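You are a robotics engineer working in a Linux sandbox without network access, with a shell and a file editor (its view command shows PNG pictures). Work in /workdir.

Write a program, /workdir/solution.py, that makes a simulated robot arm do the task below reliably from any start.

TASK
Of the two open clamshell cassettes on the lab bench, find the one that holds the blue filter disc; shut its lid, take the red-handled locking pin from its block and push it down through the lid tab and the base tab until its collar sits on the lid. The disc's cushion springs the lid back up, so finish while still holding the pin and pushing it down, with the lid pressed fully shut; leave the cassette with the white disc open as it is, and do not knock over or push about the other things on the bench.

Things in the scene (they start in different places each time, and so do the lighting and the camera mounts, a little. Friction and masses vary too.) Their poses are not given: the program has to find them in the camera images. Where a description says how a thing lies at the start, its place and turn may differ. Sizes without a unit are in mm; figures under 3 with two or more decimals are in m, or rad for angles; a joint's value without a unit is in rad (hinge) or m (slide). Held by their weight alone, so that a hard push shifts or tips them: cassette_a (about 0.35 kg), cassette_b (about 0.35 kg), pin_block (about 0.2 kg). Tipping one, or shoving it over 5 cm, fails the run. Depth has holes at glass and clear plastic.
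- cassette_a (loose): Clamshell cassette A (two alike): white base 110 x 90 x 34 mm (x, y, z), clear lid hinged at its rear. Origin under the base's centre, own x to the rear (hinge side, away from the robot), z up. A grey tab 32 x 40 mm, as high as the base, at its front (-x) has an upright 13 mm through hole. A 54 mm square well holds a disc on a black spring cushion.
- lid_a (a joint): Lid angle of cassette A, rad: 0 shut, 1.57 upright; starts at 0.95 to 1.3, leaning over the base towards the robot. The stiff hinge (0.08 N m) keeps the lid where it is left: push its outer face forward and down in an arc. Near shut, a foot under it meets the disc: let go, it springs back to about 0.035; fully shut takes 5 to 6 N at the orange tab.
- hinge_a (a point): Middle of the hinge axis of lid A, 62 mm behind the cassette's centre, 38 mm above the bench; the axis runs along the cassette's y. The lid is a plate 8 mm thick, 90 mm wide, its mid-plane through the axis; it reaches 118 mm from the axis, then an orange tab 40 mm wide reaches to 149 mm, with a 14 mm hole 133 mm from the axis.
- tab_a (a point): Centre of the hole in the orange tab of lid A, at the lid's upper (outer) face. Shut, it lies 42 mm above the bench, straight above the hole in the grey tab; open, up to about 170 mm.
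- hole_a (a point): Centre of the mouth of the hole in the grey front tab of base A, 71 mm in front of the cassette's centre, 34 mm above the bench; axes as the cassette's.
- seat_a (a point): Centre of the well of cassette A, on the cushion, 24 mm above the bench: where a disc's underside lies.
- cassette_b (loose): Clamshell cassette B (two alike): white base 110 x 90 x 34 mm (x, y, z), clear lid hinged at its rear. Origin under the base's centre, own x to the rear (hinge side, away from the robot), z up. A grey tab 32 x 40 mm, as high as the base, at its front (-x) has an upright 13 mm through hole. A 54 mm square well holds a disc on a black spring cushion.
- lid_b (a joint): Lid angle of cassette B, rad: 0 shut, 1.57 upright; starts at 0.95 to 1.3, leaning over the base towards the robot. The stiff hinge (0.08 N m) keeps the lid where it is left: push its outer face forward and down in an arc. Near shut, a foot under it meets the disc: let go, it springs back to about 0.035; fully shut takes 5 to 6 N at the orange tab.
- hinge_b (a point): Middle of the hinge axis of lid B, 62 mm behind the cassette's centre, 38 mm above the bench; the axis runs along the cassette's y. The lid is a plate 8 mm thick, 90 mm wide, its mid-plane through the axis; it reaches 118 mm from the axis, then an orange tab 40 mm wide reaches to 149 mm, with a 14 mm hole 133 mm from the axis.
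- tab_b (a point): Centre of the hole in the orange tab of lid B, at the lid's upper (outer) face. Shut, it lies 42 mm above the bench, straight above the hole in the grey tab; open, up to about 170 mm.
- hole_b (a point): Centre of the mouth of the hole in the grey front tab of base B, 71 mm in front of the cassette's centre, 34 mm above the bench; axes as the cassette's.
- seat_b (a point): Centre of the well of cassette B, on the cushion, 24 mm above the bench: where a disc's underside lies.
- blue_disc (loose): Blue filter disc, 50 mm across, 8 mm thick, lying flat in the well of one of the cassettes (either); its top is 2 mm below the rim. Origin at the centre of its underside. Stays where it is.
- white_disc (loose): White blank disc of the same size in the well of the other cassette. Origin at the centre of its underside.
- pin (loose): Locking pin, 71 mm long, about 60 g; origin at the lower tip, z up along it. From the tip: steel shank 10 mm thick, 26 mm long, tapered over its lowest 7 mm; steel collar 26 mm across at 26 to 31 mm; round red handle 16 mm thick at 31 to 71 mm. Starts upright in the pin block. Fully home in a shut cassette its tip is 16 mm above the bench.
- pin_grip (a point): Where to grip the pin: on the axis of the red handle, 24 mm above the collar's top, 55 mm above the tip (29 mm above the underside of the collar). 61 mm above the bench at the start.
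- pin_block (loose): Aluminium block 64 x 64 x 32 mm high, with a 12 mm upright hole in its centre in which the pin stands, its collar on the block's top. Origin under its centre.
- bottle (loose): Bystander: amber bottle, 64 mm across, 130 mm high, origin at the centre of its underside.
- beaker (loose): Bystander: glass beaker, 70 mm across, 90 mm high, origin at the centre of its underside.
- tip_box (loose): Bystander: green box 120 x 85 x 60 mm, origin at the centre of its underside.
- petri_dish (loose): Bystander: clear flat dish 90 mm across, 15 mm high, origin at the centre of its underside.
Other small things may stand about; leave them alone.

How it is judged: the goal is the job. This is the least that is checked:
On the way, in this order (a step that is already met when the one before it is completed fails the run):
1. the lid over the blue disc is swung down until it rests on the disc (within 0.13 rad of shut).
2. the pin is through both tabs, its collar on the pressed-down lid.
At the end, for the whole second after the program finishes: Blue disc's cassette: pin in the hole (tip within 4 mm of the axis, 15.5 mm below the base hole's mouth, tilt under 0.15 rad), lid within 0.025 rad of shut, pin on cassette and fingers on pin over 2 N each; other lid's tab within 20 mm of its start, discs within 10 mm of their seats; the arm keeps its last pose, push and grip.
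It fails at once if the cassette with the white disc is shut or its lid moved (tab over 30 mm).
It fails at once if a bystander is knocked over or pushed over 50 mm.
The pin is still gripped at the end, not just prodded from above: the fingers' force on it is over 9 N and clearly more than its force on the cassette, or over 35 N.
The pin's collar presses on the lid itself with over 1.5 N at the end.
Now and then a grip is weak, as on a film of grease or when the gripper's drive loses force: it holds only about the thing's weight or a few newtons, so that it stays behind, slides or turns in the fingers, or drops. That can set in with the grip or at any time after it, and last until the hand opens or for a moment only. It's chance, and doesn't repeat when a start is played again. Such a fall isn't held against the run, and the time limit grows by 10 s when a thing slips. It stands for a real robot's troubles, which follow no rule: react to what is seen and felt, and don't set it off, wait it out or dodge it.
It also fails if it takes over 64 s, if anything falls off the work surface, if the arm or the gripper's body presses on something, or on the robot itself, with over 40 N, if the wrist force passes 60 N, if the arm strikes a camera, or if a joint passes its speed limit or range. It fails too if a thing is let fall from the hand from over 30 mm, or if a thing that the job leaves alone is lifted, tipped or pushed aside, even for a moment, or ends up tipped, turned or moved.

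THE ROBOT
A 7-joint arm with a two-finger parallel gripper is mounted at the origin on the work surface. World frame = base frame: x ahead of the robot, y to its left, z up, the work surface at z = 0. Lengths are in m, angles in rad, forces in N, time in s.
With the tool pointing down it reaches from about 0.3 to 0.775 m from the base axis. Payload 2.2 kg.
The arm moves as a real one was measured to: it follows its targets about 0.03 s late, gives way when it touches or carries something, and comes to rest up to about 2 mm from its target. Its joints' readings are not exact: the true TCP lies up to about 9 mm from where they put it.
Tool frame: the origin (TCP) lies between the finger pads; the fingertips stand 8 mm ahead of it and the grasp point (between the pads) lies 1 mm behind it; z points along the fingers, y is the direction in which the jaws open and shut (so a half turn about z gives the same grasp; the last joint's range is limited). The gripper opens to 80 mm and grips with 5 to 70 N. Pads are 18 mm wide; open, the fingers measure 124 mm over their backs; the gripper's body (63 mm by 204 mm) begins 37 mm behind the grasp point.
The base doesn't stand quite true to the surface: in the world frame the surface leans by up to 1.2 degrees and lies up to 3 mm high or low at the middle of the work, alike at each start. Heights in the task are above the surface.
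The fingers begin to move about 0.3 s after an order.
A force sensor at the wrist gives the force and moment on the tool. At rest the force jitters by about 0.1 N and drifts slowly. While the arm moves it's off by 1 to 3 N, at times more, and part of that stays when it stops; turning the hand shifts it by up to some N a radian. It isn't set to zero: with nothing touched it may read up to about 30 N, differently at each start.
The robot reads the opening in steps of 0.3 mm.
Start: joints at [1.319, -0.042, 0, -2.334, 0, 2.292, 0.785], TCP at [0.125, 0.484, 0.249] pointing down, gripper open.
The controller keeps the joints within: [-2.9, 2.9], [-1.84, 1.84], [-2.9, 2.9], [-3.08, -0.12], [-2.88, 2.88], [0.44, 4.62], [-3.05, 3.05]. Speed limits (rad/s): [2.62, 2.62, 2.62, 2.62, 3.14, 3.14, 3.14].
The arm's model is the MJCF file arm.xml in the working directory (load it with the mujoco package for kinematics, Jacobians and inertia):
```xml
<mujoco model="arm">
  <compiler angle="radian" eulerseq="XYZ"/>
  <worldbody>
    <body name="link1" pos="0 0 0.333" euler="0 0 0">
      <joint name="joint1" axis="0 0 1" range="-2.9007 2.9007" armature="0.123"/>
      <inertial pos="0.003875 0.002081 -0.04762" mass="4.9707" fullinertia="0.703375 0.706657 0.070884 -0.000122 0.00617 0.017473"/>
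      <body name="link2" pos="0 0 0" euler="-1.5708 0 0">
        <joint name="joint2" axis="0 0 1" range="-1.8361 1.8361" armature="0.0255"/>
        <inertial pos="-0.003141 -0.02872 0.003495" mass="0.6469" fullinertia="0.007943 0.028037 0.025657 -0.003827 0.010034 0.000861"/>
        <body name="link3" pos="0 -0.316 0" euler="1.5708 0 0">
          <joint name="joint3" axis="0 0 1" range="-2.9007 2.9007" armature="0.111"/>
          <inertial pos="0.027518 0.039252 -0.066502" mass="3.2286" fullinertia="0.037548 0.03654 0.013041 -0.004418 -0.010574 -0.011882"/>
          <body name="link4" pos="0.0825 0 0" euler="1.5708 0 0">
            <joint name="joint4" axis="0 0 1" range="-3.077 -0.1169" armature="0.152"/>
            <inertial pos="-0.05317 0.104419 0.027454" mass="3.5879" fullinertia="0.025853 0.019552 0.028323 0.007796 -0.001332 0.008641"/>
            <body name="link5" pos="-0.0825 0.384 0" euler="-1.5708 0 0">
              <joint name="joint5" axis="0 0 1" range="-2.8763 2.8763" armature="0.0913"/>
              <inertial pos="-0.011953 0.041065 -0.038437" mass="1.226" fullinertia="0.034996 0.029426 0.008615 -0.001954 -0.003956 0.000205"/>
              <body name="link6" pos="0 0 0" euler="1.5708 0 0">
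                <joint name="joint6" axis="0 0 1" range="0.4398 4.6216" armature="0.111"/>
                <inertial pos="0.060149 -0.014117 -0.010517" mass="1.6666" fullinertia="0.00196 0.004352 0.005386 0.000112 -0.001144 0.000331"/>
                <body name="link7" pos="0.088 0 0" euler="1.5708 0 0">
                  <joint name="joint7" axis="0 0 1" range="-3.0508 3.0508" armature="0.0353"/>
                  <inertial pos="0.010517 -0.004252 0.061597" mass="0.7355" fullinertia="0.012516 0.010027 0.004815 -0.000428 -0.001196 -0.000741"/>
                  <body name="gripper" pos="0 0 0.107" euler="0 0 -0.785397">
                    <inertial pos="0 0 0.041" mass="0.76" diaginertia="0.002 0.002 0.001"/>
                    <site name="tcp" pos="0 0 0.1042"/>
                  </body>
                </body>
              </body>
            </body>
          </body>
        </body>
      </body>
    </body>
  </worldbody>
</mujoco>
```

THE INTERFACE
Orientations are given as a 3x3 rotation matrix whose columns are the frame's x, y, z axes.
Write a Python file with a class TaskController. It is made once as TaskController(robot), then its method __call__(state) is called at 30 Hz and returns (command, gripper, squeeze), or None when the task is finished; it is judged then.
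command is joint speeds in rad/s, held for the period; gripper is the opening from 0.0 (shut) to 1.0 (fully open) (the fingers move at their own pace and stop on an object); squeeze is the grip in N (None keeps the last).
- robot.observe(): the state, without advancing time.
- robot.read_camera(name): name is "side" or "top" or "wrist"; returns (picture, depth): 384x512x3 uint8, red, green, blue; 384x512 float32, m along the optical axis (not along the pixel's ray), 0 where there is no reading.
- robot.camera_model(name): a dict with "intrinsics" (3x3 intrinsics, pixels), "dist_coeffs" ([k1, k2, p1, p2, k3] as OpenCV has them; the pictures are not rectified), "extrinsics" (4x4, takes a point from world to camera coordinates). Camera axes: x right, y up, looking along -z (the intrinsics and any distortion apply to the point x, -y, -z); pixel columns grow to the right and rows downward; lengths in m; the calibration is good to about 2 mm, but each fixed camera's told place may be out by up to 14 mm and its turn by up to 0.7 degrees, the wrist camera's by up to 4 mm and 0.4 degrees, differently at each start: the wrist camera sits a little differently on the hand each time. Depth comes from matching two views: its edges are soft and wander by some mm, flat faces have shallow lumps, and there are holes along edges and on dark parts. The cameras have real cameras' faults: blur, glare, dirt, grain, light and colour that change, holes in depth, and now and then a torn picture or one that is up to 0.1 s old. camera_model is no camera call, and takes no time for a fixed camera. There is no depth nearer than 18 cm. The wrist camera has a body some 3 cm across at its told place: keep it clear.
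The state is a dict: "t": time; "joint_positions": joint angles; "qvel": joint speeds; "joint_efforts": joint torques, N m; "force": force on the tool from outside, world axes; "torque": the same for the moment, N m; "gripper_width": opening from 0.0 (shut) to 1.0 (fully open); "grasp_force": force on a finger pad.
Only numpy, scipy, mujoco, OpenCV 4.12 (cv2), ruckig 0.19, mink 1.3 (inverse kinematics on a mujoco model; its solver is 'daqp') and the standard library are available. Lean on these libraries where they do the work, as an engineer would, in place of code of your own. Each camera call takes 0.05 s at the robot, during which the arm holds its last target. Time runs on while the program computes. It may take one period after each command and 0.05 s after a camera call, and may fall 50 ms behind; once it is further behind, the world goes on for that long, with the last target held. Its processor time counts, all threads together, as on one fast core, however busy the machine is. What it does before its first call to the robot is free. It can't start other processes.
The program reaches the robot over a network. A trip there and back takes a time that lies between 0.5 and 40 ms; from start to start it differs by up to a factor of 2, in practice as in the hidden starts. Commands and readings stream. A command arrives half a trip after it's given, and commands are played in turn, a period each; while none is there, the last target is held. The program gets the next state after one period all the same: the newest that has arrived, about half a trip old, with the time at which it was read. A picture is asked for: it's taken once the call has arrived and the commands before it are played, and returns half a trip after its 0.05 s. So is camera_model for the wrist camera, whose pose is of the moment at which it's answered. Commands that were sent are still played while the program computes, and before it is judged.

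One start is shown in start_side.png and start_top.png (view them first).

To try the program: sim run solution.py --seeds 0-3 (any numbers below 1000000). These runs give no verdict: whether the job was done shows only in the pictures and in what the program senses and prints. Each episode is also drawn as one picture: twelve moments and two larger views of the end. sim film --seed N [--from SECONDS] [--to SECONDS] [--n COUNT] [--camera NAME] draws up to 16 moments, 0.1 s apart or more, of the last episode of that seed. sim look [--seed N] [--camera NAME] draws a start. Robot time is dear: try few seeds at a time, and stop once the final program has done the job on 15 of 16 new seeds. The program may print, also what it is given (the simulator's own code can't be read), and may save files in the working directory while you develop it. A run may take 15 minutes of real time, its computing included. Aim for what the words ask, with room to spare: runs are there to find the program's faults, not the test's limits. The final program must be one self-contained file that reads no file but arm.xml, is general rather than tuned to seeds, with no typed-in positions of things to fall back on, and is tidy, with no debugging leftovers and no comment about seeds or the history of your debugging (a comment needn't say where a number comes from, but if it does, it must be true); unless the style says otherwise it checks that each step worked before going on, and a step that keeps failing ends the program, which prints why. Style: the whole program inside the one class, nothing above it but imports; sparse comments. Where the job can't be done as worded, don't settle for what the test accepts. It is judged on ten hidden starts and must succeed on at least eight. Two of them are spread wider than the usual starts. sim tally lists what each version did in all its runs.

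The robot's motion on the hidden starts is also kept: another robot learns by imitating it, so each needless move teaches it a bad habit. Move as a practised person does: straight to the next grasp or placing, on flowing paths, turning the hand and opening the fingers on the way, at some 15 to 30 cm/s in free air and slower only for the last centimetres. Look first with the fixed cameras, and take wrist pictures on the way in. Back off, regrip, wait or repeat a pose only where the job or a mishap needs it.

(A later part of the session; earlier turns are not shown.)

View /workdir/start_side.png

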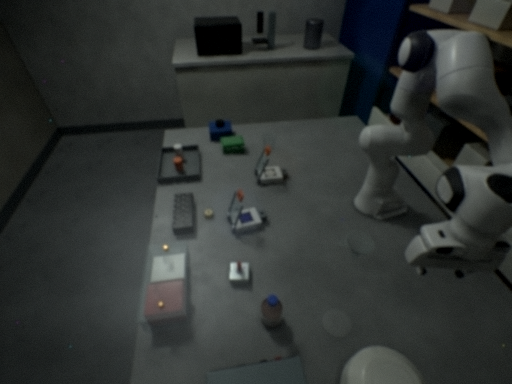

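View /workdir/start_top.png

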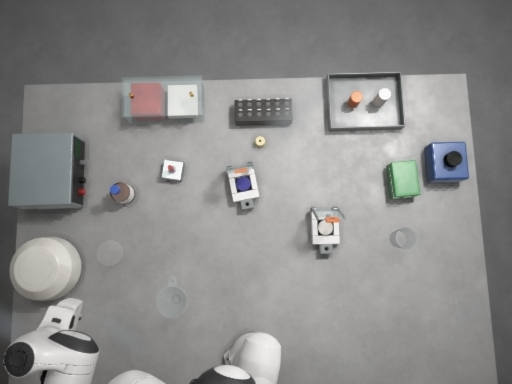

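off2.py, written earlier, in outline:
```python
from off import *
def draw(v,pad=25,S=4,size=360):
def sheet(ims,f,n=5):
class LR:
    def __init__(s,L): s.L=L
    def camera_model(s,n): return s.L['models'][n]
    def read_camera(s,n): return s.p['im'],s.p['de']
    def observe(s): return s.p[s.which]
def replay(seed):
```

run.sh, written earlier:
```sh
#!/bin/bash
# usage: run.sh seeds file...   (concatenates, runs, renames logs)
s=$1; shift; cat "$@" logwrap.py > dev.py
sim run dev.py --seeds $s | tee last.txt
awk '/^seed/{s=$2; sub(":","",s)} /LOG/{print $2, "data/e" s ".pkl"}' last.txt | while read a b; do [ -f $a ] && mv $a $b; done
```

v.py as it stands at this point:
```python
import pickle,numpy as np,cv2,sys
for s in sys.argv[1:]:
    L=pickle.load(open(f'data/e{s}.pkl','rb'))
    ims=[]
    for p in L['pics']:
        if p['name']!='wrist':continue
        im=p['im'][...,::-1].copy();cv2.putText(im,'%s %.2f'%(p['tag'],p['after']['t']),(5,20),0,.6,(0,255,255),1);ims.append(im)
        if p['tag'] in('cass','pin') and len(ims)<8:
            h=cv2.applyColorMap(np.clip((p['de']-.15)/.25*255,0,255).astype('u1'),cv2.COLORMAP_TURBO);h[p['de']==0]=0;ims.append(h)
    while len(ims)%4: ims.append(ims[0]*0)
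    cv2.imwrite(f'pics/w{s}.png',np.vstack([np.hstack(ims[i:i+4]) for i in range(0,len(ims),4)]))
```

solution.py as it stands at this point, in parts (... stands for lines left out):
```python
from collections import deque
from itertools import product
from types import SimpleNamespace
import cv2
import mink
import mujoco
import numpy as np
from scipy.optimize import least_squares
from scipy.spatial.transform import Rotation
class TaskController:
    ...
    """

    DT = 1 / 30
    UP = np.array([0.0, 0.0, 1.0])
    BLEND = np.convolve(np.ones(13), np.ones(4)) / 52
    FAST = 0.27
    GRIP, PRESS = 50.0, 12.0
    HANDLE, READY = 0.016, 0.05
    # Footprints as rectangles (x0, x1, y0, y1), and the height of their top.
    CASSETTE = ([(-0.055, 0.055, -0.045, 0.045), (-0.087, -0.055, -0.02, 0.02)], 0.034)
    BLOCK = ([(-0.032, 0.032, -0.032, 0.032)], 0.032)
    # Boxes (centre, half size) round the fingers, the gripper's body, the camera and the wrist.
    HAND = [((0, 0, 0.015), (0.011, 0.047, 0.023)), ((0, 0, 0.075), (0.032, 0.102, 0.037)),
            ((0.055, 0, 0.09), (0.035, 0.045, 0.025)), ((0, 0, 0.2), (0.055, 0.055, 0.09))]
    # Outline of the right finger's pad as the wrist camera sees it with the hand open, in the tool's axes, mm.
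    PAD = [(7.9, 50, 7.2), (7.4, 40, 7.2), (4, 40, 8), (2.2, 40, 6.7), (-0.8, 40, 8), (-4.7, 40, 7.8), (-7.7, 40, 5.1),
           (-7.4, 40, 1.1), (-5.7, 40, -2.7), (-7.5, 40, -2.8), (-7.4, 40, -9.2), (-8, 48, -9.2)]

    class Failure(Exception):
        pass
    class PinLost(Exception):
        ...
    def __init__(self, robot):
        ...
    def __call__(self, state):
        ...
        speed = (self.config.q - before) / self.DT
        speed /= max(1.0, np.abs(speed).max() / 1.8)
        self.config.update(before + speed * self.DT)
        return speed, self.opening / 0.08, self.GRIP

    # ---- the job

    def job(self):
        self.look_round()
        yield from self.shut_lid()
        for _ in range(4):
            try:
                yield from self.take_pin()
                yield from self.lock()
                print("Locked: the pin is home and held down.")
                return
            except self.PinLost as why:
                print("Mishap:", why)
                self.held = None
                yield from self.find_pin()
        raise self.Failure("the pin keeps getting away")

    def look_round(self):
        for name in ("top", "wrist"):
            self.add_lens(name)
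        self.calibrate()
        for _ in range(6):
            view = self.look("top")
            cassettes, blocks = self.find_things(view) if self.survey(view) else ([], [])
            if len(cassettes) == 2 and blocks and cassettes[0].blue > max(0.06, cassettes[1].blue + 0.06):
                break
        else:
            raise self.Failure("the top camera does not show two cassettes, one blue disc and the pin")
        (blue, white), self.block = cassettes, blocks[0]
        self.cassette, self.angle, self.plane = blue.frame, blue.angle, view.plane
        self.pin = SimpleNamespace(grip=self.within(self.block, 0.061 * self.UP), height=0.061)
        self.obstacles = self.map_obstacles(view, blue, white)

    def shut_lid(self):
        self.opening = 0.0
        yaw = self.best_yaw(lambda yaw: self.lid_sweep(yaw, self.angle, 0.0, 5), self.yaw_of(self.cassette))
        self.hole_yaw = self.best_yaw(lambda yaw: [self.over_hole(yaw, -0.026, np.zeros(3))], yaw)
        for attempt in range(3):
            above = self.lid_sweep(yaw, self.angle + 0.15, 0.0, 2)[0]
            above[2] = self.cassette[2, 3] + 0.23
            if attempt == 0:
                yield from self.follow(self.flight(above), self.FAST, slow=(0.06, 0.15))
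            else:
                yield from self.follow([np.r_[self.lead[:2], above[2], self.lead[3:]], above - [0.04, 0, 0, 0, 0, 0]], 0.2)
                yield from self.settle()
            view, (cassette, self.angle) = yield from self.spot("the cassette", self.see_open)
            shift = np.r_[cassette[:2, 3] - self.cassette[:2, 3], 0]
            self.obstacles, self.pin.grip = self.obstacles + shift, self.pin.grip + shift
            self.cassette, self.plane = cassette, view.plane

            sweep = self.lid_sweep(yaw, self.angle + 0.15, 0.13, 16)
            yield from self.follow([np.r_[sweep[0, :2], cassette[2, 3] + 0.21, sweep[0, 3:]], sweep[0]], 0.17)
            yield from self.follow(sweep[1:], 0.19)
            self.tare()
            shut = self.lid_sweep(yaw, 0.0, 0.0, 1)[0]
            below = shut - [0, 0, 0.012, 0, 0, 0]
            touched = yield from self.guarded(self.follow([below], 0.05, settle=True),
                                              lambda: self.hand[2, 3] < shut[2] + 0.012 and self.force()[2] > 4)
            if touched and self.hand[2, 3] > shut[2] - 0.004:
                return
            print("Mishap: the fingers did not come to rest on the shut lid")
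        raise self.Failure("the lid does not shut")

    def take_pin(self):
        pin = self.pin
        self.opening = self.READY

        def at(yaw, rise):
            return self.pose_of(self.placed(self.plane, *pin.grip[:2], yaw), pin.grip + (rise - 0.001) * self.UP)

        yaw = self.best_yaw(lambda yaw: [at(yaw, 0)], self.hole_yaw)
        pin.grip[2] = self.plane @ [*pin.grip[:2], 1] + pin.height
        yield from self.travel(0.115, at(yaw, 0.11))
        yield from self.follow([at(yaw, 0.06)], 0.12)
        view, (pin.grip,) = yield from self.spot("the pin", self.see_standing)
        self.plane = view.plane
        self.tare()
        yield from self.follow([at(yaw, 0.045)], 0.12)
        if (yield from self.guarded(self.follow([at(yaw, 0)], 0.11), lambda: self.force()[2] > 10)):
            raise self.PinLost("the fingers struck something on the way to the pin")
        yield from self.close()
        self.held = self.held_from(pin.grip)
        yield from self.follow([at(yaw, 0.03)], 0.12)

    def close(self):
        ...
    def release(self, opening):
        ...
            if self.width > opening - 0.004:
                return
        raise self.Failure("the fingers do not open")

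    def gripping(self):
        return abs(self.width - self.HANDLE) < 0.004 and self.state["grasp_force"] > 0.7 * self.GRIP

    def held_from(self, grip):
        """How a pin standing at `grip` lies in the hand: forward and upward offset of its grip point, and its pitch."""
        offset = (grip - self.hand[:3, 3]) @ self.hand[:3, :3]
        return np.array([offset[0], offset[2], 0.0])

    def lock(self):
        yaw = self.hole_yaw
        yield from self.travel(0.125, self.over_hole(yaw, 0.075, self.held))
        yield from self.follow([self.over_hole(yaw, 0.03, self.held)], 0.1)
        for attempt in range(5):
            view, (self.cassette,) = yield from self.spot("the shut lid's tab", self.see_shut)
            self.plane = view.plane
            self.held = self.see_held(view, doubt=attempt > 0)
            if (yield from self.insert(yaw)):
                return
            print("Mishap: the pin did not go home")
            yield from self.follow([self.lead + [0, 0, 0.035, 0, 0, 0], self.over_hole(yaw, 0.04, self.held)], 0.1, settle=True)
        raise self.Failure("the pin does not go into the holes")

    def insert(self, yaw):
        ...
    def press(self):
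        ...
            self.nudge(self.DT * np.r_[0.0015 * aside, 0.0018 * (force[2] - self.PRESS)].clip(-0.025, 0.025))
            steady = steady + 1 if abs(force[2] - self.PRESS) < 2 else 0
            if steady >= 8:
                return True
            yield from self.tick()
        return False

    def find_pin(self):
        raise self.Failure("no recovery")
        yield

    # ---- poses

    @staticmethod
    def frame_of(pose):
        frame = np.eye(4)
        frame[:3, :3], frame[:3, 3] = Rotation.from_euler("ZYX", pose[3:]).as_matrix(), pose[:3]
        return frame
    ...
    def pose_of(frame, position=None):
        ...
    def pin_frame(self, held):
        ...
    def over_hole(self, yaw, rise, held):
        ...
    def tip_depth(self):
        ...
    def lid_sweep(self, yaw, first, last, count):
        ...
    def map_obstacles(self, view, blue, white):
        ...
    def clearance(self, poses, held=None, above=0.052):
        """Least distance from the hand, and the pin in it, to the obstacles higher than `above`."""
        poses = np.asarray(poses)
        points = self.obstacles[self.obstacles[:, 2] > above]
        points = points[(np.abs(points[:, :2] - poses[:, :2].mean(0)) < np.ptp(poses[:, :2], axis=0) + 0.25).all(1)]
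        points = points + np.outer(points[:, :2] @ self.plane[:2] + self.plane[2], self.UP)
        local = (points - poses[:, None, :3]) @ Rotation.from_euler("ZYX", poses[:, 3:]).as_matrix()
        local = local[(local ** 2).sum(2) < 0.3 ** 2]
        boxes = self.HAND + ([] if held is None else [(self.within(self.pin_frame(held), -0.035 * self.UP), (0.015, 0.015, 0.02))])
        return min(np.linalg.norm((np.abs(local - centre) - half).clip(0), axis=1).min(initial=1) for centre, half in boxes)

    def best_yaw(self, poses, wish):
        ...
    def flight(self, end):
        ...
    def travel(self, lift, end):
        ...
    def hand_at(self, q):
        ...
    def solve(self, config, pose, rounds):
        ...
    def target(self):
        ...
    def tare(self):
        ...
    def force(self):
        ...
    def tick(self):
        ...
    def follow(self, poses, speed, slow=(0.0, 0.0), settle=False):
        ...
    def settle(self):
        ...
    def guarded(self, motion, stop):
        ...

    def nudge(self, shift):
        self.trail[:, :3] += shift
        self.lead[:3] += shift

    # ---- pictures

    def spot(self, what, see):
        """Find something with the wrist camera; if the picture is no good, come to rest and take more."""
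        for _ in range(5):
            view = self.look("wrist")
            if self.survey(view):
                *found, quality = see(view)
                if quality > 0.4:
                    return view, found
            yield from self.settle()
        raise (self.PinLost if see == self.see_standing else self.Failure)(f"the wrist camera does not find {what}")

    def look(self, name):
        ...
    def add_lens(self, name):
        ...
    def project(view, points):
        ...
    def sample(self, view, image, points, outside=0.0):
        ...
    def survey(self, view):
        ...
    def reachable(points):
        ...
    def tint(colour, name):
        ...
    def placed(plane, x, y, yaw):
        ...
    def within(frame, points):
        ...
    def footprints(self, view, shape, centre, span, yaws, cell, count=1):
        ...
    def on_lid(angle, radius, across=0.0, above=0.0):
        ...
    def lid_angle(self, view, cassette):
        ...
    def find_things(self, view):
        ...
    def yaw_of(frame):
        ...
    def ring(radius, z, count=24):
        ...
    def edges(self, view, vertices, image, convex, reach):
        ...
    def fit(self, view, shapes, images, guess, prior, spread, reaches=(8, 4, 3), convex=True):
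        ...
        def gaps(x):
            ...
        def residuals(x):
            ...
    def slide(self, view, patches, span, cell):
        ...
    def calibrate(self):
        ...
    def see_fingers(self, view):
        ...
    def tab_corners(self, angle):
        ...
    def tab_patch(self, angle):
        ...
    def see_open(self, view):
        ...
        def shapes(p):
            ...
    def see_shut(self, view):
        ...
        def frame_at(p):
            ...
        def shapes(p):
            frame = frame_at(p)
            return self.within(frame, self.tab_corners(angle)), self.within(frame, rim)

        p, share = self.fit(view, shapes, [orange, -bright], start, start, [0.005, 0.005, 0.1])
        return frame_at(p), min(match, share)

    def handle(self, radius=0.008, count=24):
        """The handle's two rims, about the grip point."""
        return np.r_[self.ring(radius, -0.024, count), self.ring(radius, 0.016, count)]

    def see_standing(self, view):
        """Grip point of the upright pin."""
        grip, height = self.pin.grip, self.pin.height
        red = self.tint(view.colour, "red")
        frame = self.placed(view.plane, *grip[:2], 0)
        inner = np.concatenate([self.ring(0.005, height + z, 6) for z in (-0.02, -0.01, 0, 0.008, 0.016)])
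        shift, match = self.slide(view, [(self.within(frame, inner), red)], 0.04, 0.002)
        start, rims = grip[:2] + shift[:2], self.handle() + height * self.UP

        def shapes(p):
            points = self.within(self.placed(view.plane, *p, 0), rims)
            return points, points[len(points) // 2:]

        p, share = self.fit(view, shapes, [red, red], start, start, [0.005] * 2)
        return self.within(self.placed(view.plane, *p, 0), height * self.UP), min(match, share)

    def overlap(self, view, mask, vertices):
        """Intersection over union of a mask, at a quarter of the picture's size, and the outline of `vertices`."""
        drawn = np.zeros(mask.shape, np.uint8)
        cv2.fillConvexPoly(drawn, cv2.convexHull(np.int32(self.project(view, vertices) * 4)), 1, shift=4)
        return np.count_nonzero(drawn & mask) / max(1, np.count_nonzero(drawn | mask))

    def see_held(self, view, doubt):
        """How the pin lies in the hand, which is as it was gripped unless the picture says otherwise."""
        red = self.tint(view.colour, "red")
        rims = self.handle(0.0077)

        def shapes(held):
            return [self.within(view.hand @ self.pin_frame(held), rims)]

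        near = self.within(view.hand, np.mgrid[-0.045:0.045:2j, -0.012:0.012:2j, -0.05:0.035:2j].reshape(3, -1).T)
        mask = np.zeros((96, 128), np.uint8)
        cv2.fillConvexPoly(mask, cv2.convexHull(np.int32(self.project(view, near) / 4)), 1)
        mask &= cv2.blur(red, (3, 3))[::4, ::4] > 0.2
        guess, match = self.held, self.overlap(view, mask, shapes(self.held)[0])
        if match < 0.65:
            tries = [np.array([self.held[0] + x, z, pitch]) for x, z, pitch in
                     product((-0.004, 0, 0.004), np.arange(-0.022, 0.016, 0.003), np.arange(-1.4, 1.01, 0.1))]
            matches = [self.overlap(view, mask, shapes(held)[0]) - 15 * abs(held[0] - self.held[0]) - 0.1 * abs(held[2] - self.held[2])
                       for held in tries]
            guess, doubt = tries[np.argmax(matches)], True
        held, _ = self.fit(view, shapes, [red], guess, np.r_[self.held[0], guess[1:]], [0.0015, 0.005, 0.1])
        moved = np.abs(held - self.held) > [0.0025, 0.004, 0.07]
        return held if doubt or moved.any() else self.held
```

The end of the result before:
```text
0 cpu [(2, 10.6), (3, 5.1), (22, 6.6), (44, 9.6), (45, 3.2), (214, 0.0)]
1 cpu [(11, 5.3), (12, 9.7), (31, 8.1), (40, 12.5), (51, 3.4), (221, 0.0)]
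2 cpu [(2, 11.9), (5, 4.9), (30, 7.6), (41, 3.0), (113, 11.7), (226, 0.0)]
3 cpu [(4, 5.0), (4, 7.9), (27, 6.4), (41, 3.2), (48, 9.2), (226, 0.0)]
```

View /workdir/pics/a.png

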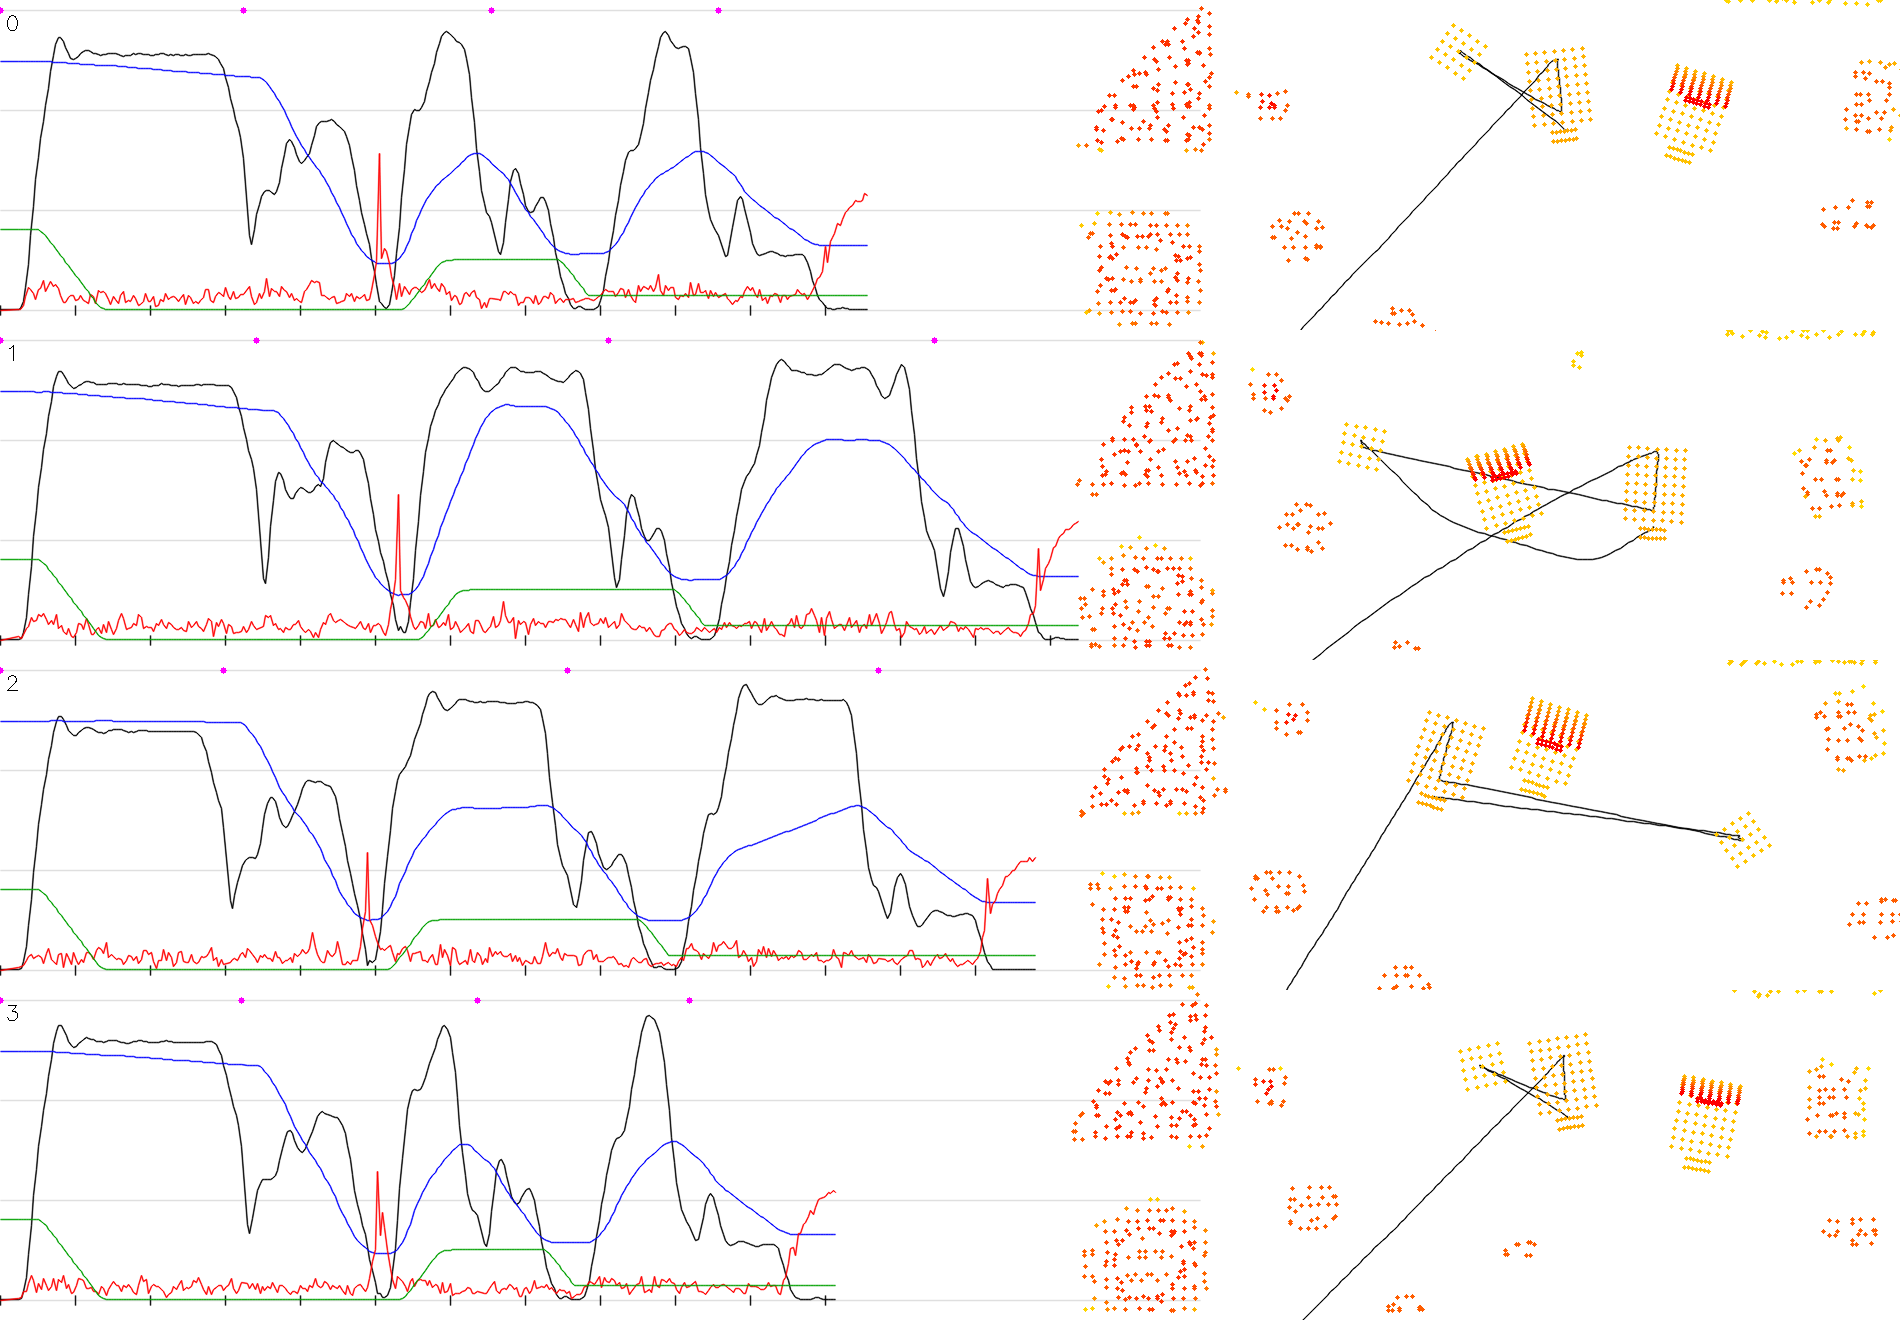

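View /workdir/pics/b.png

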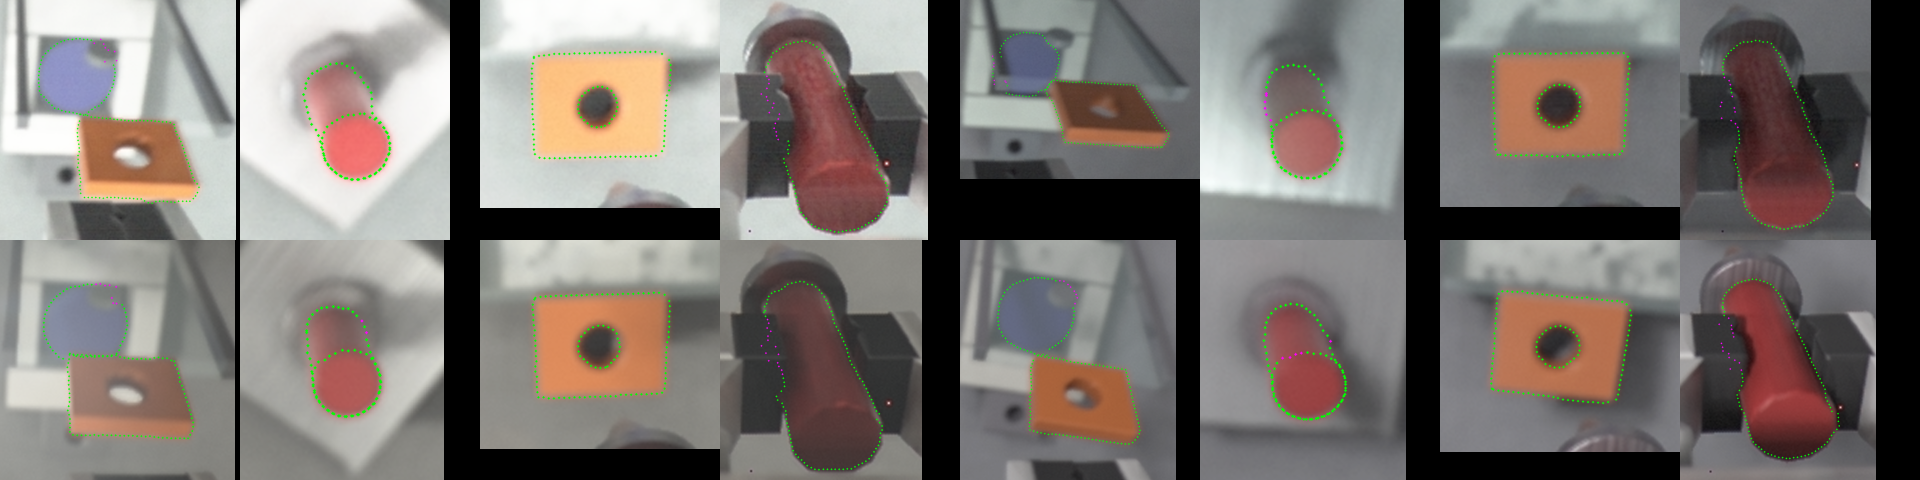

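```bash
cd /workdir; cat > held.py <<'E'
from off2 import *
import sys
items=[]
for s in sys.argv[1:]:
    L,c,view=replay(s) if 0 else (None,None,None)
    L=pickle.load(open(f'data/e{s}.pkl','rb'));r=LR(L);c=TC(r);c.hand=c.hand_at(L['ticks'][0]['st']['joint_positions']);c.add_lens('wrist')
    r.p=L['pics'][0];c.calibrate()
    p=[p for p in L['pics'] if p['held'] is not None][0];r.p=p;c.hand=c.hand_at(p['before']['joint_positions']);v=c.look('wrist');c.survey(v);items.append((c,v,p['held']))
for rad,lo,hi in [(.0077,-.024,.016),(.0075,-.024,.015),(.0073,-.024,.016),(.0073,-.0235,.0155),(.007,-.024,.016),(.007,-.024,.017),(.0075,-.023,.015)]:
    out=[]
    for c,v,h in items:
        red=c.tint(v.colour,'red');rims=np.r_[c.ring(rad,lo),c.ring(rad,hi)]
        x,q=c.fit(v,lambda held:[c.within(v.hand@c.pin_frame(held),rims)],[red],h,h,[.0015,.005,.1])
        d=x-h;out.append([d[0]*1e3,d[1]*1e3,d[2],(d[0]-.055*d[2])*1e3,q])
    print(rad,lo,hi,np.mean(out,0),np.std(out,0))
E
python held.py 0 1 2 3
```

```text
0.0077 -0.024 0.016 [ 0.021  0.455  0.048 -2.63   0.781] [0.303 0.47  0.01  0.754 0.035]
0.0075 -0.024 0.015 [ 0.371  1.72   0.02  -0.726  0.798] [0.312 0.522 0.009 0.717 0.022]
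0.0073 -0.024 0.016 [ 0.549  1.149  0.027 -0.931  0.786] [0.36  0.503 0.007 0.693 0.009]
0.0073 -0.0235 0.0155 [0.636 1.582 0.01  0.075 0.795] [0.338 0.524 0.008 0.68  0.008]
0.007 -0.024 0.016 [ 1.154  1.837  0.022 -0.029  0.701] [0.375 0.544 0.007 0.69  0.014]
0.007 -0.024 0.017 [ 1.065  0.916  0.037 -0.971  0.681] [0.408 0.512 0.006 0.68  0.035]
0.0075 -0.023 0.015 [0.465 1.671 0.002 0.358 0.8  ] [0.3   0.542 0.011 0.748 0.017]
```

```bash
cd /workdir; cat > ed.py <<'E'
class Ed:
    def __init__(s,f='solution.py'): s.f=f; s.s=open(f).read()
    def rep(s,a,b):
        assert s.s.count(a)==1,(s.s.count(a),a); s.s=s.s.replace(a,b)
    def between(s,a,b,new):
        i=s.s.index(a); j=s.s.index(b,i) if b else len(s.s); s.s=s.s[:i]+new+s.s[j:]
    def save(s): open(s.f,'w').write(s.s)
E
python - <<'E'
from ed import Ed
e=Ed()
e.between('    def job(self):','    def look_round','''    def job(self):
        self.look_round()
        yield from self.shut_lid()
        for attempt in range(5):
            try:
                if attempt:
                    yield from self.find_pin()
                yield from self.pick_up() if self.pin.lying else self.draw_pin()
                yield from self.lock()
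                print("Locked: the pin is home and held down.")
                return
            except self.PinLost as why:
                print("Mishap:", why)
        raise self.Failure("the pin keeps getting away")

''')
e.rep('''        self.pin = SimpleNamespace(grip=self.within(self.block, 0.061 * self.UP), height=0.061)
        self.obstacles = self.map_obstacles(view, blue, white)
''','''        self.pin = SimpleNamespace(grip=self.within(self.block, 0.061 * self.UP), height=0.061, lying=False, seen=False)
        self.obstacles = self.map_obstacles(view, blue, white)
        self.first_view = view
''')
e.rep("self.obstacles, self.pin.grip = self.obstacles + shift, self.pin.grip + shift","self.obstacles += shift\n            self.block[:3, 3] += shift\n            self.pin.grip += shift")
e.rep("self.angle + 0.15, 0.13, 16)","self.angle + 0.15, 0.2, 16)")
e.rep("self.follow([below], 0.05, settle=True)","self.follow([below], 0.05, slow=(0.02, 0.035), settle=True)")
e.between('    def take_pin','    def close','''    def draw_pin(self):
        def at(yaw, rise):
            return self.pose_of(self.placed(self.plane, 0, 0, yaw), self.pin.grip + (rise - 0.001) * self.UP)

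        self.opening = self.READY
        self.pin.grip[2] = self.plane @ [*self.pin.grip[:2], 1] + self.pin.height
        yaw = self.best_yaw(lambda yaw: [at(yaw, 0)], self.hole_yaw)
        yield from self.travel(0.115, at(yaw, 0.11))
        yield from self.follow([at(yaw, 0.06)], 0.12)
        view, (self.pin.grip,) = yield from self.spot("the upright pin", self.see_standing, self.PinLost)
        self.plane, self.pin.seen, self.block[:2, 3] = view.plane, True, self.pin.grip[:2]
        self.tare()
        yield from self.follow([at(yaw, 0.045)], 0.12)
        if (yield from self.guarded(self.follow([at(yaw, 0)], 0.11), lambda: self.force()[2] > 10)):
            raise self.PinLost("the fingers struck something on the way to the pin")
        yield from self.close()
        self.held = np.r_[((self.pin.grip - self.hand[:3, 3]) @ self.hand[:3, :3])[[0, 2]], 0.0]
        yield from self.follow([at(yaw, 0.03)], 0.12)

''')
e.between('    def held_from','    def lock','')
e.rep('''        yaw = self.hole_yaw
        yield from self.travel(0.125''','''        yaw = self.slanted_yaw() if self.pin.lying else self.hole_yaw
        yield from self.travel(0.125''')
e.rep('self.spot("the shut lid\'s tab", self.see_shut)','self.spot("the shut lid\'s tab", self.see_shut, self.Failure)')
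e.rep('self.spot("the cassette", self.see_open)','self.spot("the cassette", self.see_open, self.Failure)')
e.rep("doubt=attempt > 0","doubt=attempt > 0 or self.pin.lying")
e.rep("def spot(self, what, see):","def spot(self, what, see, error):")
e.rep("raise (self.PinLost if see == self.see_standing else self.Failure)(f","raise error(f")
e.between('    def find_pin','    # ---- poses','''    # ---- getting a lost pin back

    def find_pin(self):
        self.held, self.opening = None, self.READY
        place = self.hand[:3, 3].copy()
        if not self.pin.lying and self.pin.seen and np.linalg.norm((place - self.pin.grip)[:2]) < 0.03:
            return
        last = None
        for _ in range(16):
            if last is None:
                place[:2] *= np.clip(np.hypot(*place[:2]), 0.38, 0.68) / np.hypot(*place[:2])
                yield from self.travel(0.14, np.r_[place[:2], 0.25, np.arctan2(place[1], place[0]), 0, 0])
                yield from self.settle()
            view = self.look("wrist")
            spots = self.red_spots(view) if self.survey(view) else []
            if not spots:
                view = self.look("top")
                spots = self.red_spots(view, self.first_view) if self.survey(view) else []
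                place, last = spots[0].centre if spots else 0.75 * place, None
                continue
            spot = min(spots, key=lambda spot: np.linalg.norm((spot.centre - place)[:2]))
            self.plane = view.plane
            if last is not None and np.linalg.norm((spot.centre - last)[:2]) < 0.002:
                break
            last = spot.centre
            for _ in range(8):
                yield
        else:
            raise self.Failure("the pin is not to be seen at rest anywhere")
        self.pin = SimpleNamespace(grip=spot.centre, height=spot.height, lying=True, heading=None)
        for stand, height in ((self.block[:3, 3], 0.061), (self.within(self.cassette, [-0.071, 0, 0]), 0.074)):
            if spot.height > 0.045 and np.linalg.norm((spot.centre - stand)[:2]) < 0.018:
                self.pin = SimpleNamespace(grip=spot.centre, height=height, lying=False, seen=False)
                return
        self.pin.grip, self.pin.heading, _ = self.see_lying(view)

    def pick_up(self):
        """Take the lying pin at a slant, so that the opposite slant stands it upright; move it first if there is no room."""
        for _ in range(2):
            self.opening = 0.034
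            for lean in (0.85, 0.72, 0.6):
                poses = [self.at_lying(self.pin.grip, self.pin.heading, lean, back) for back in (0.09, 0.045, 0)]
                if self.clearance(poses, above=self.pin.height - 0.005) > 0.008 and self.attainable(poses):
                    yield from self.grip_lying(lean)
                    return
            yield from self.grip_lying(0.0)
            yield from self.lay_aside()
            yield from self.find_pin()
        raise self.Failure("there is no room to pick the pin up")

    def grip_lying(self, lean):
        pin = self.pin
        yield from self.travel(0.14, self.at_lying(pin.grip, pin.heading, lean, 0.13))
        yield from self.follow([self.at_lying(pin.grip, pin.heading, lean, 0.11)], 0.1, settle=True)
        view, (pin.grip, pin.heading) = yield from self.spot("the lying pin", self.see_lying, self.PinLost)
        self.plane = view.plane
        self.tare()
        way = [self.at_lying(pin.grip, pin.heading, lean, back) for back in (0.07, 0)]
        yield from self.guarded(self.follow(way, 0.12, slow=(0.025, 0.04), settle=True), lambda: self.force()[2] > 6)
        if np.linalg.norm(self.hand[:3, 3] - pin.grip) > 0.014:
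            raise self.PinLost("the fingers struck something on the way to the pin")
        yield from self.close()
        self.held = np.r_[((pin.grip - self.hand[:3, 3]) @ self.hand[:3, :3])[[0, 2]], lean - self.LYING]

    def lay_aside(self):
        """Lay the pin on a free patch of the bench, pointing away from the robot."""
        def room(place):
            slant = self.at_lying(place, np.arctan2(place[1], place[0]), 0.85, 0)
            around = np.linalg.norm(self.obstacles[:, :2] - place[:2], axis=1).min() - 0.04
            return min(self.clearance([slant], above=0), around, 0.04) - 0.02 * np.linalg.norm(place - self.pin.grip)

        points = [(r * np.cos(a), r * np.sin(a)) for r in (0.42, 0.48, 0.54) for a in np.arange(-0.8, 0.81, 0.16)]
        place = max((np.r_[p, self.plane @ [*p, 1] + 0.01] for p in points), key=room)
        above, down = (self.at_lying(place, np.arctan2(place[1], place[0]), 0.0, back) for back in (0.1, -0.008))
        yield from self.travel(0.11, above)
        yield from self.follow([(above + down) / 2], 0.12)
        self.tare()
        yield from self.guarded(self.follow([down], 0.1, slow=(0.03, 0.03), settle=True), lambda: self.force()[2] > 4.5)
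        yield from self.release(0.034)

    def at_lying(self, grip, heading, lean, back):
        """Pose `back` from a grip on the lying pin, the hand leaning away from its tip by `lean`."""
        middle = np.arctan2(grip[1], grip[0]) + np.pi / 4
        yaw = middle + (heading - middle + np.pi) % (2 * np.pi) - np.pi
        pose = np.r_[grip + (0.001 + 0.004 * lean) * self.UP, yaw, -lean, 0]
        pose[:3] += back * self.frame_of(pose)[:3, 2]
        return pose

    def slanted_yaw(self):
        """A yaw at which the slanted hand can reach the hole and has room there."""
        ranked = []
        for yaw in np.arange(-1.8, 3.0, 0.3):
            poses = [self.over_hole(yaw, rise, self.held) for rise in (0.075, -0.026)]
            ranked.append((min(self.clearance(poses, above=0), 0.012) + 0.3 * min(self.clearance(poses), 0.03)
                           - 0.0005 * abs(yaw - self.lead[3]), yaw, poses))
        for _, yaw, poses in sorted(ranked, key=lambda entry: -entry[0]):
            if self.attainable([self.lead + [0, 0, 0.12, 0, 0, 0]] + poses):
                return yaw
        raise self.Failure("the hole cannot be reached with the pin held at a slant")

    def attainable(self, poses):
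        """Whether the arm can go on through `poses` without coming up against a joint's limit or a singular pose."""
        config = mink.Configuration(self.model, self.config.q)
        for a, b in zip([self.lead] + poses, poses):
            for pose in np.linspace(a, b, 8):
                self.solve(config, pose, 1)
            self.solve(config, b, 2)
            margin = np.abs(self.model.jnt_range - config.q[:, None]).min()
            if np.abs(self.hand_at(config.q) - self.frame_of(b)).max() > 0.002 or margin < 0.08 or config.q[3] > -0.7:
                return False
        return True

''')
e.rep("    HANDLE, READY = 0.016, 0.05\n","    HANDLE, READY = 0.016, 0.05\n    # Angle from upright of a pin that lies on its collar and the end of its handle.\n    LYING = 1.695\n")
e.rep('''    # Boxes (centre, half size) round the fingers, the gripper's body, the camera and the wrist.
    HAND = [((0, 0, 0.015), (0.011, 0.047, 0.023)), ((0, 0, 0.075), (0.032, 0.102, 0.037)),
            ((0.055, 0, 0.09), (0.035, 0.045, 0.025)), ((0, 0, 0.2), (0.055, 0.055, 0.09))]''',
'''    # Boxes (centre, half size) round the gripper's body, the camera and the wrist.
    HAND = [((0, 0, 0.075), (0.032, 0.102, 0.037)), ((0.055, 0, 0.09), (0.035, 0.045, 0.025)),
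            ((0, 0, 0.2), (0.055, 0.055, 0.09))]''')
e.rep('''        boxes = self.HAND + ([] if held is None else [(self.within(self.pin_frame(held), -0.035 * self.UP), (0.015, 0.015, 0.02))])
''','''        boxes = self.HAND + [((0, 0, 0.015), (0.011, max(self.opening, self.HANDLE) / 2 + 0.018, 0.023))]
        if held is not None:
            boxes.append((self.within(self.pin_frame(held), -0.035 * self.UP), (0.015, 0.015, 0.02)))
''')
e.between('    def handle','    def see_standing','''    def handle(self):
        """The handle's two rims about the grip point; its outline shows a little smaller than it is."""
        return np.r_[self.ring(0.0076, -0.023), self.ring(0.0076, 0.0157)]

''')
e.rep('''        grip, height = self.pin.grip, self.pin.height
''','''        grip, height = self.pin.grip, self.pin.height
        span, self.pin.seen = 0.01 if self.pin.seen else 0.04, False
''')
e.rep("red)], 0.04, 0.002)","red)], span, 0.002)")
e.between('    def see_held',None,'''    def see_held(self, view, doubt):
        """How the pin lies in the hand, which is as it was gripped unless the picture says otherwise."""
        red, rims, gripped = self.tint(view.colour, "red"), self.handle(), self.pin_frame(self.held)

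        def shapes(slip):
            return [self.within(view.hand @ gripped @ self.pin_frame(slip), rims)]

        near = self.within(view.hand, np.mgrid[-0.045:0.045:2j, -0.012:0.012:2j, -0.05:0.035:2j].reshape(3, -1).T)
        mask = np.zeros((96, 128), np.uint8)
        cv2.fillConvexPoly(mask, cv2.convexHull(np.int32(self.project(view, near) / 4)), 1)
        small = cv2.blur(red, (3, 3))[::4, ::4]
        mask &= small > max(0.08, 0.4 * np.percentile(small[mask > 0], 95))
        guess = np.zeros(3)
        if self.overlap(view, mask, shapes(guess)[0]) < 0.68:
            slips = np.array(list(product((-0.004, 0, 0.004), np.arange(-0.024, 0.016, 0.003), np.arange(-0.9, 0.91, 0.1))))
            matches = [self.overlap(view, mask, shapes(slip)[0]) for slip in slips] - np.abs(slips) @ [15, 0, 0.1]
            guess = slips[matches.argmax()]
        slip, _ = self.fit(view, shapes, [red], guess, guess * [0, 1, 1], [0.0015, 0.005, 0.1])
        if not doubt and (np.abs(slip) < [0.002, 0.004, 0.05]).all():
            return self.held
        return np.r_[(gripped @ self.pin_frame(slip))[[0, 2], 3], self.held[2] + slip[2]]

    def red_spots(self, view, before=None):
        """Red patches of about the handle's size within reach; with `before`, only those that were not red then."""
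        mask = cv2.blur(self.tint(view.colour, "red"), (3, 3)) > 0.15
        if before is not None:
            mask &= cv2.dilate(self.tint(before.colour, "red"), np.ones((5, 5))) < 0.15
        count, labels, stats, _ = cv2.connectedComponentsWithStats(np.uint8(mask))
        eye, spots = view.frame[:3, 3], []
        for label in np.flatnonzero(stats[1:, cv2.CC_STAT_AREA] > 15) + 1:
            heights = view.height[(labels == label) & (view.depth > 0)]
            height = max(0.01, np.median(heights) - 0.007) if len(heights) > 10 else 0.01
            rays = view.lens.rays[labels == label] @ view.frame[:3, :3].T
            normal = np.r_[-view.plane[:2], 1]
            depths = (view.plane[2] + height - eye @ normal) / (rays @ normal)
            points = eye + rays * depths[:, None]
            if 1.5e-4 < (depths ** 2).sum() / view.lens.k[0, 0] ** 2 < 1.4e-3 and self.reachable(points.mean(0)):
                spots.append(SimpleNamespace(points=points, centre=points.mean(0), height=height))
        return spots

    def see_lying(self, view):
        """Grip point of the lying pin and the heading of its tip."""
        pin, spots = self.pin, self.red_spots(view)
        if not spots:
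            return pin.grip, pin.heading, 0.0
        spot = min(spots, key=lambda spot: np.linalg.norm((spot.centre - pin.grip)[:2]))
        along = np.linalg.eigh(np.cov(spot.points[:, :2].T))[1][:, 1]
        height = 0.01 if pin.height < 0.018 else pin.height
        tipped = self.frame_of([0, 0, height, 0, -self.LYING, 0])
        rims, red = self.handle(), self.tint(view.colour, "red")

        def frame_at(p):
            return self.placed(view.plane, *p) @ tipped

        def steel(p):
            """How much the collar and shank show where they would be."""
            if pin.heading is not None:
                return np.cos(p[2] - pin.heading)
            points = self.within(frame_at(p), [(0.01, y, -0.027) for y in np.linspace(-0.008, 0.008, 8)]
                                 + [(0.004, 0, z) for z in np.linspace(-0.033, -0.048, 8)])
            raised = np.nan_to_num((self.sample(view, view.height, points, np.nan) - height + 0.01) / 0.012, nan=0.6)
            return raised.clip(0, 1).mean()

        start = max((np.r_[spot.centre[:2] - 0.004 * way, np.arctan2(way[1], way[0])] for way in (along, -along)), key=steel)
        p, share = self.fit(view, lambda p: [self.within(frame_at(p), rims)], [red], start, start, [0.005, 0.005, 0.2])
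        return frame_at(p)[:3, 3], p[2], share
''')
e.save()
e=Ed('logwrap.py')
e.rep("    def overlap(",'''    def see_lying(s,v):
        r=super().see_lying(v); s.note('lying',(r[0]*1e3).round(),'head',r[1],'q%.2f h%.3f'%(r[2],s.pin.height)); return r
    def grip_lying(s,lean):
        s.note('grip_lying',lean); yield from super().grip_lying(lean)
    def overlap(''')
e.save()
E
./run.sh 4-11 solution.py | grep -v -e LOG -e drawn -e printed
```

```text
seed 4: ran (12.39 s, 0.05 s of it while the program computed)
  peaks (forces smoothed over 0.04 s; joint_speed as a share of its limit): {'wrist_N': 12.16, 'joint_speed': 0.23}
    3.27 cal [-0.9  0.4  2.8] q1.00 open [557. -41.  -6.] d [ 2. -1.  5.] yaw -0.22/-0.24 ang 1.11/1.13 q0.79
    6.42 pin [ 554. -169.   54.] d [7.7 1.5 0.5] q0.94 yaw -0.24
    9.21 hole d [-0.5 -0.7 -0.1] q0.97 yaw -0.24
    9.21 held [0.149 0.891 0.   ] fit [0.338 0.775 0.02 ] q0.65 iou 0.59/0.59 kept
    11.09 press True depth 25.5->25.7 off [ 0.7 -0.3] F [-2.4 -0.3 11.4] g50
    Locked: the pin is home and held down.
seed 5: ran (13.66 s, 0.05 s of it while the program computed)
  peaks (forces smoothed over 0.04 s; joint_speed as a share of its limit): {'wrist_N': 11.8, 'joint_speed': 0.26}
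    3.73 cal [-2.6  1.2  1.6] q0.91 open [ 502. -266.   -9.] d [-3. -1.  1.] yaw -0.15/-0.12 ang 0.97/0.96 q0.87
    7.19 pin [ 633. -107.   54.] d [4.4 3.5 1.4] q0.91 yaw -0.12
    10.31 hole d [-0.3  4.1 -0.2] q0.97 yaw -0.12
    10.31 held [0.219 0.938 0.   ] fit [ 0.349 -0.349  0.054] q0.66 iou 0.75/0.75 CHANGED
    12.36 press True depth 26.0->26.3 off [ 0.1 -0.6] F [-2.1  1.7 11.1] g50
    Locked: the pin is home and held down.
seed 6: ran (13.46 s, 0.05 s of it while the program computed)
  peaks (forces smoothed over 0.04 s; joint_speed as a share of its limit): {'wrist_N': 11.71, 'joint_speed': 0.25}
    3.50 cal [-0.2  1.5 -3.2] q0.99 open [ 498. -184.   -7.] d [ -2.   6. -10.] yaw -0.09/-0.03 ang 1.12/1.16 q0.81
    7.12 pin [475.  53.  58.] d [ 0.7 -1.2 -0.2] q0.96 yaw -0.03
    10.21 hole d [ 1.4 -2.  -0.6] q0.93 yaw -0.03
    10.21 held [-0.086  0.751  0.   ] fit [-0.069  0.759  0.018] q0.70 iou 0.80/0.80 kept
    12.16 press True depth 26.2->26.4 off [ 0.4 -0.4] F [-2.3  1.4 11.3] g50
    Locked: the pin is home and held down.
seed 7: ran (15.53 s, 0.06 s of it while the program computed)
  peaks (forces smoothed over 0.04 s; joint_speed as a share of its limit): {'wrist_N': 11.37, 'joint_speed': 0.35}
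    3.67 cal [-0.3 -0.9 -1.3] q0.97 open [ 606. -174.   -9.] d [-6.  1. -8.] yaw -0.14/-0.12 ang 0.96/1.00 q0.71
    8.16 pin [535. 273.  61.] d [1.7 0.6 1.5] q0.92 yaw -0.12
    12.25 hole d [ 1.6  3.2 -0.2] q0.66 yaw -0.12
    12.25 held [0.024 0.77  0.   ] fit [0.9   0.3   0.007] q0.85 iou 0.87/0.87 kept
    14.23 press True depth 25.3->25.5 off [ 0.4 -0.8] F [-2.7  0.5 11. ] g50
    Locked: the pin is home and held down.
seed 8: ran (12.87 s, 0.06 s of it while the program computed)
  peaks (forces smoothed over 0.04 s; joint_speed as a share of its limit): {'wrist_N': 11.57, 'joint_speed': 0.28}
    3.42 cal [ 0.9 -1.3 -1.5] q0.86 open [ 504. -173.   -9.] d [-8.  7. -6.] yaw -0.07/-0.09 ang 0.95/0.96 q0.69
    6.63 pin [573. -61.  54.] d [1.5 0.6 1.6] q0.92 yaw 0.00
    9.68 hole d [1.6 1.9 0. ] q0.97 yaw 0.30
    9.68 held [0.194 0.894 0.   ] fit [0.371 1.667 0.018] q0.77 iou 0.84/0.84 kept
    11.57 press True depth 26.1->26.2 off [ 0.3 -0.6] F [-1.2  1.4 11.7] g50
    Locked: the pin is home and held down.
seed 9: ran (21.86 s, 0.12 s of it while the program computed)
  peaks (forces smoothed over 0.04 s; joint_speed as a share of its limit): {'wrist_N': 11.17, 'joint_speed': 0.43}
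    4.10 cal [ 0.   1.8 -1.4] q0.96 open [ 603. -175.   -7.] d [-15. -12. -14.] yaw 0.16/0.15 ang 1.25/1.29 q0.65
    8.92 pin [511. 234.  61.] d [-6.4  7.3  1.4] q0.31 yaw -1.35
    9.57 pin [510. 235.  61.] d [-7.3  8.6  1.6] q0.24 yaw -1.35
    9.72 pin [510. 235.  61.] d [-7.3  8.6  1.6] q0.29 yaw -1.35
    9.87 pin [510. 235.  61.] d [-7.2  8.6  1.6] q0.28 yaw -1.35
    10.02 pin [510. 235.  61.] d [-7.3  8.6  1.6] q0.27 yaw -1.35
    Mishap: the wrist camera does not find the upright pin
    14.51 pin [511. 234.  61.] d [-1.6 -1.6  0.4] q0.45 yaw -1.35
    18.52 hole d [-2.1  3.9 -1.1] q0.97 yaw -1.35
    18.52 held [-0.462  0.73   0.   ] fit [-2.198  0.282  0.032] q0.72 iou 0.52/0.53 CHANGED
    20.56 press True depth 25.7->26.1 off [ 0.8 -0.3] F [-2.   0.9 10.9] g50
    Locked: the pin is home and held down.
seed 10: ran (13.42 s, 0.07 s of it while the program computed)
  peaks (forces smoothed over 0.04 s; joint_speed as a share of its limit): {'wrist_N': 11.41, 'joint_speed': 0.24}
    3.12 cal [ 2.3 -2.2  1.6] q0.97 open [548. -36.  -6.] d [-10.  -1.   5.] yaw 0.21/0.18 ang 1.12/1.13 q0.73
    6.88 pin [562. 241.  59.] d [ 3.1 -4.7  0.4] q0.98 yaw 0.18
    10.20 hole d [ 1.4 -0.4 -0.2] q0.96 yaw 0.18
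    10.20 held [0.2   0.862 0.   ] fit [0.154 1.001 0.024] q0.81 iou 0.84/0.84 kept
    12.12 press True depth 26.0->26.2 off [ 0.2 -0.6] F [-1.6  1.1 11.7] g50
    Locked: the pin is home and held down.
seed 11: ran (14.15 s, 0.17 s of it while the program computed)
  peaks (forces smoothed over 0.04 s; joint_speed as a share of its limit): {'wrist_N': 11.37, 'joint_speed': 0.25}
    3.71 cal [2.9 1.2 0.7] q0.96 open [ 578. -176.   -8.] d [ 8.  1. -7.] yaw -0.24/-0.24 ang 1.06/1.07 q0.81
    7.53 pin [423. 106.  59.] d [2.  1.1 0.5] q0.82 yaw -0.24
    10.78 hole d [ 0.6 -1.  -0.4] q0.94 yaw -0.24
    10.78 held [-0.402  0.673  0.   ] fit [-1.154  0.376  0.021] q0.82 iou 0.59/0.60 kept
    12.85 press True depth 26.5->26.7 off [ 0.7 -0.2] F [-2.2  1.3 11. ] g50
    Locked: the pin is home and held down.
8 run
```

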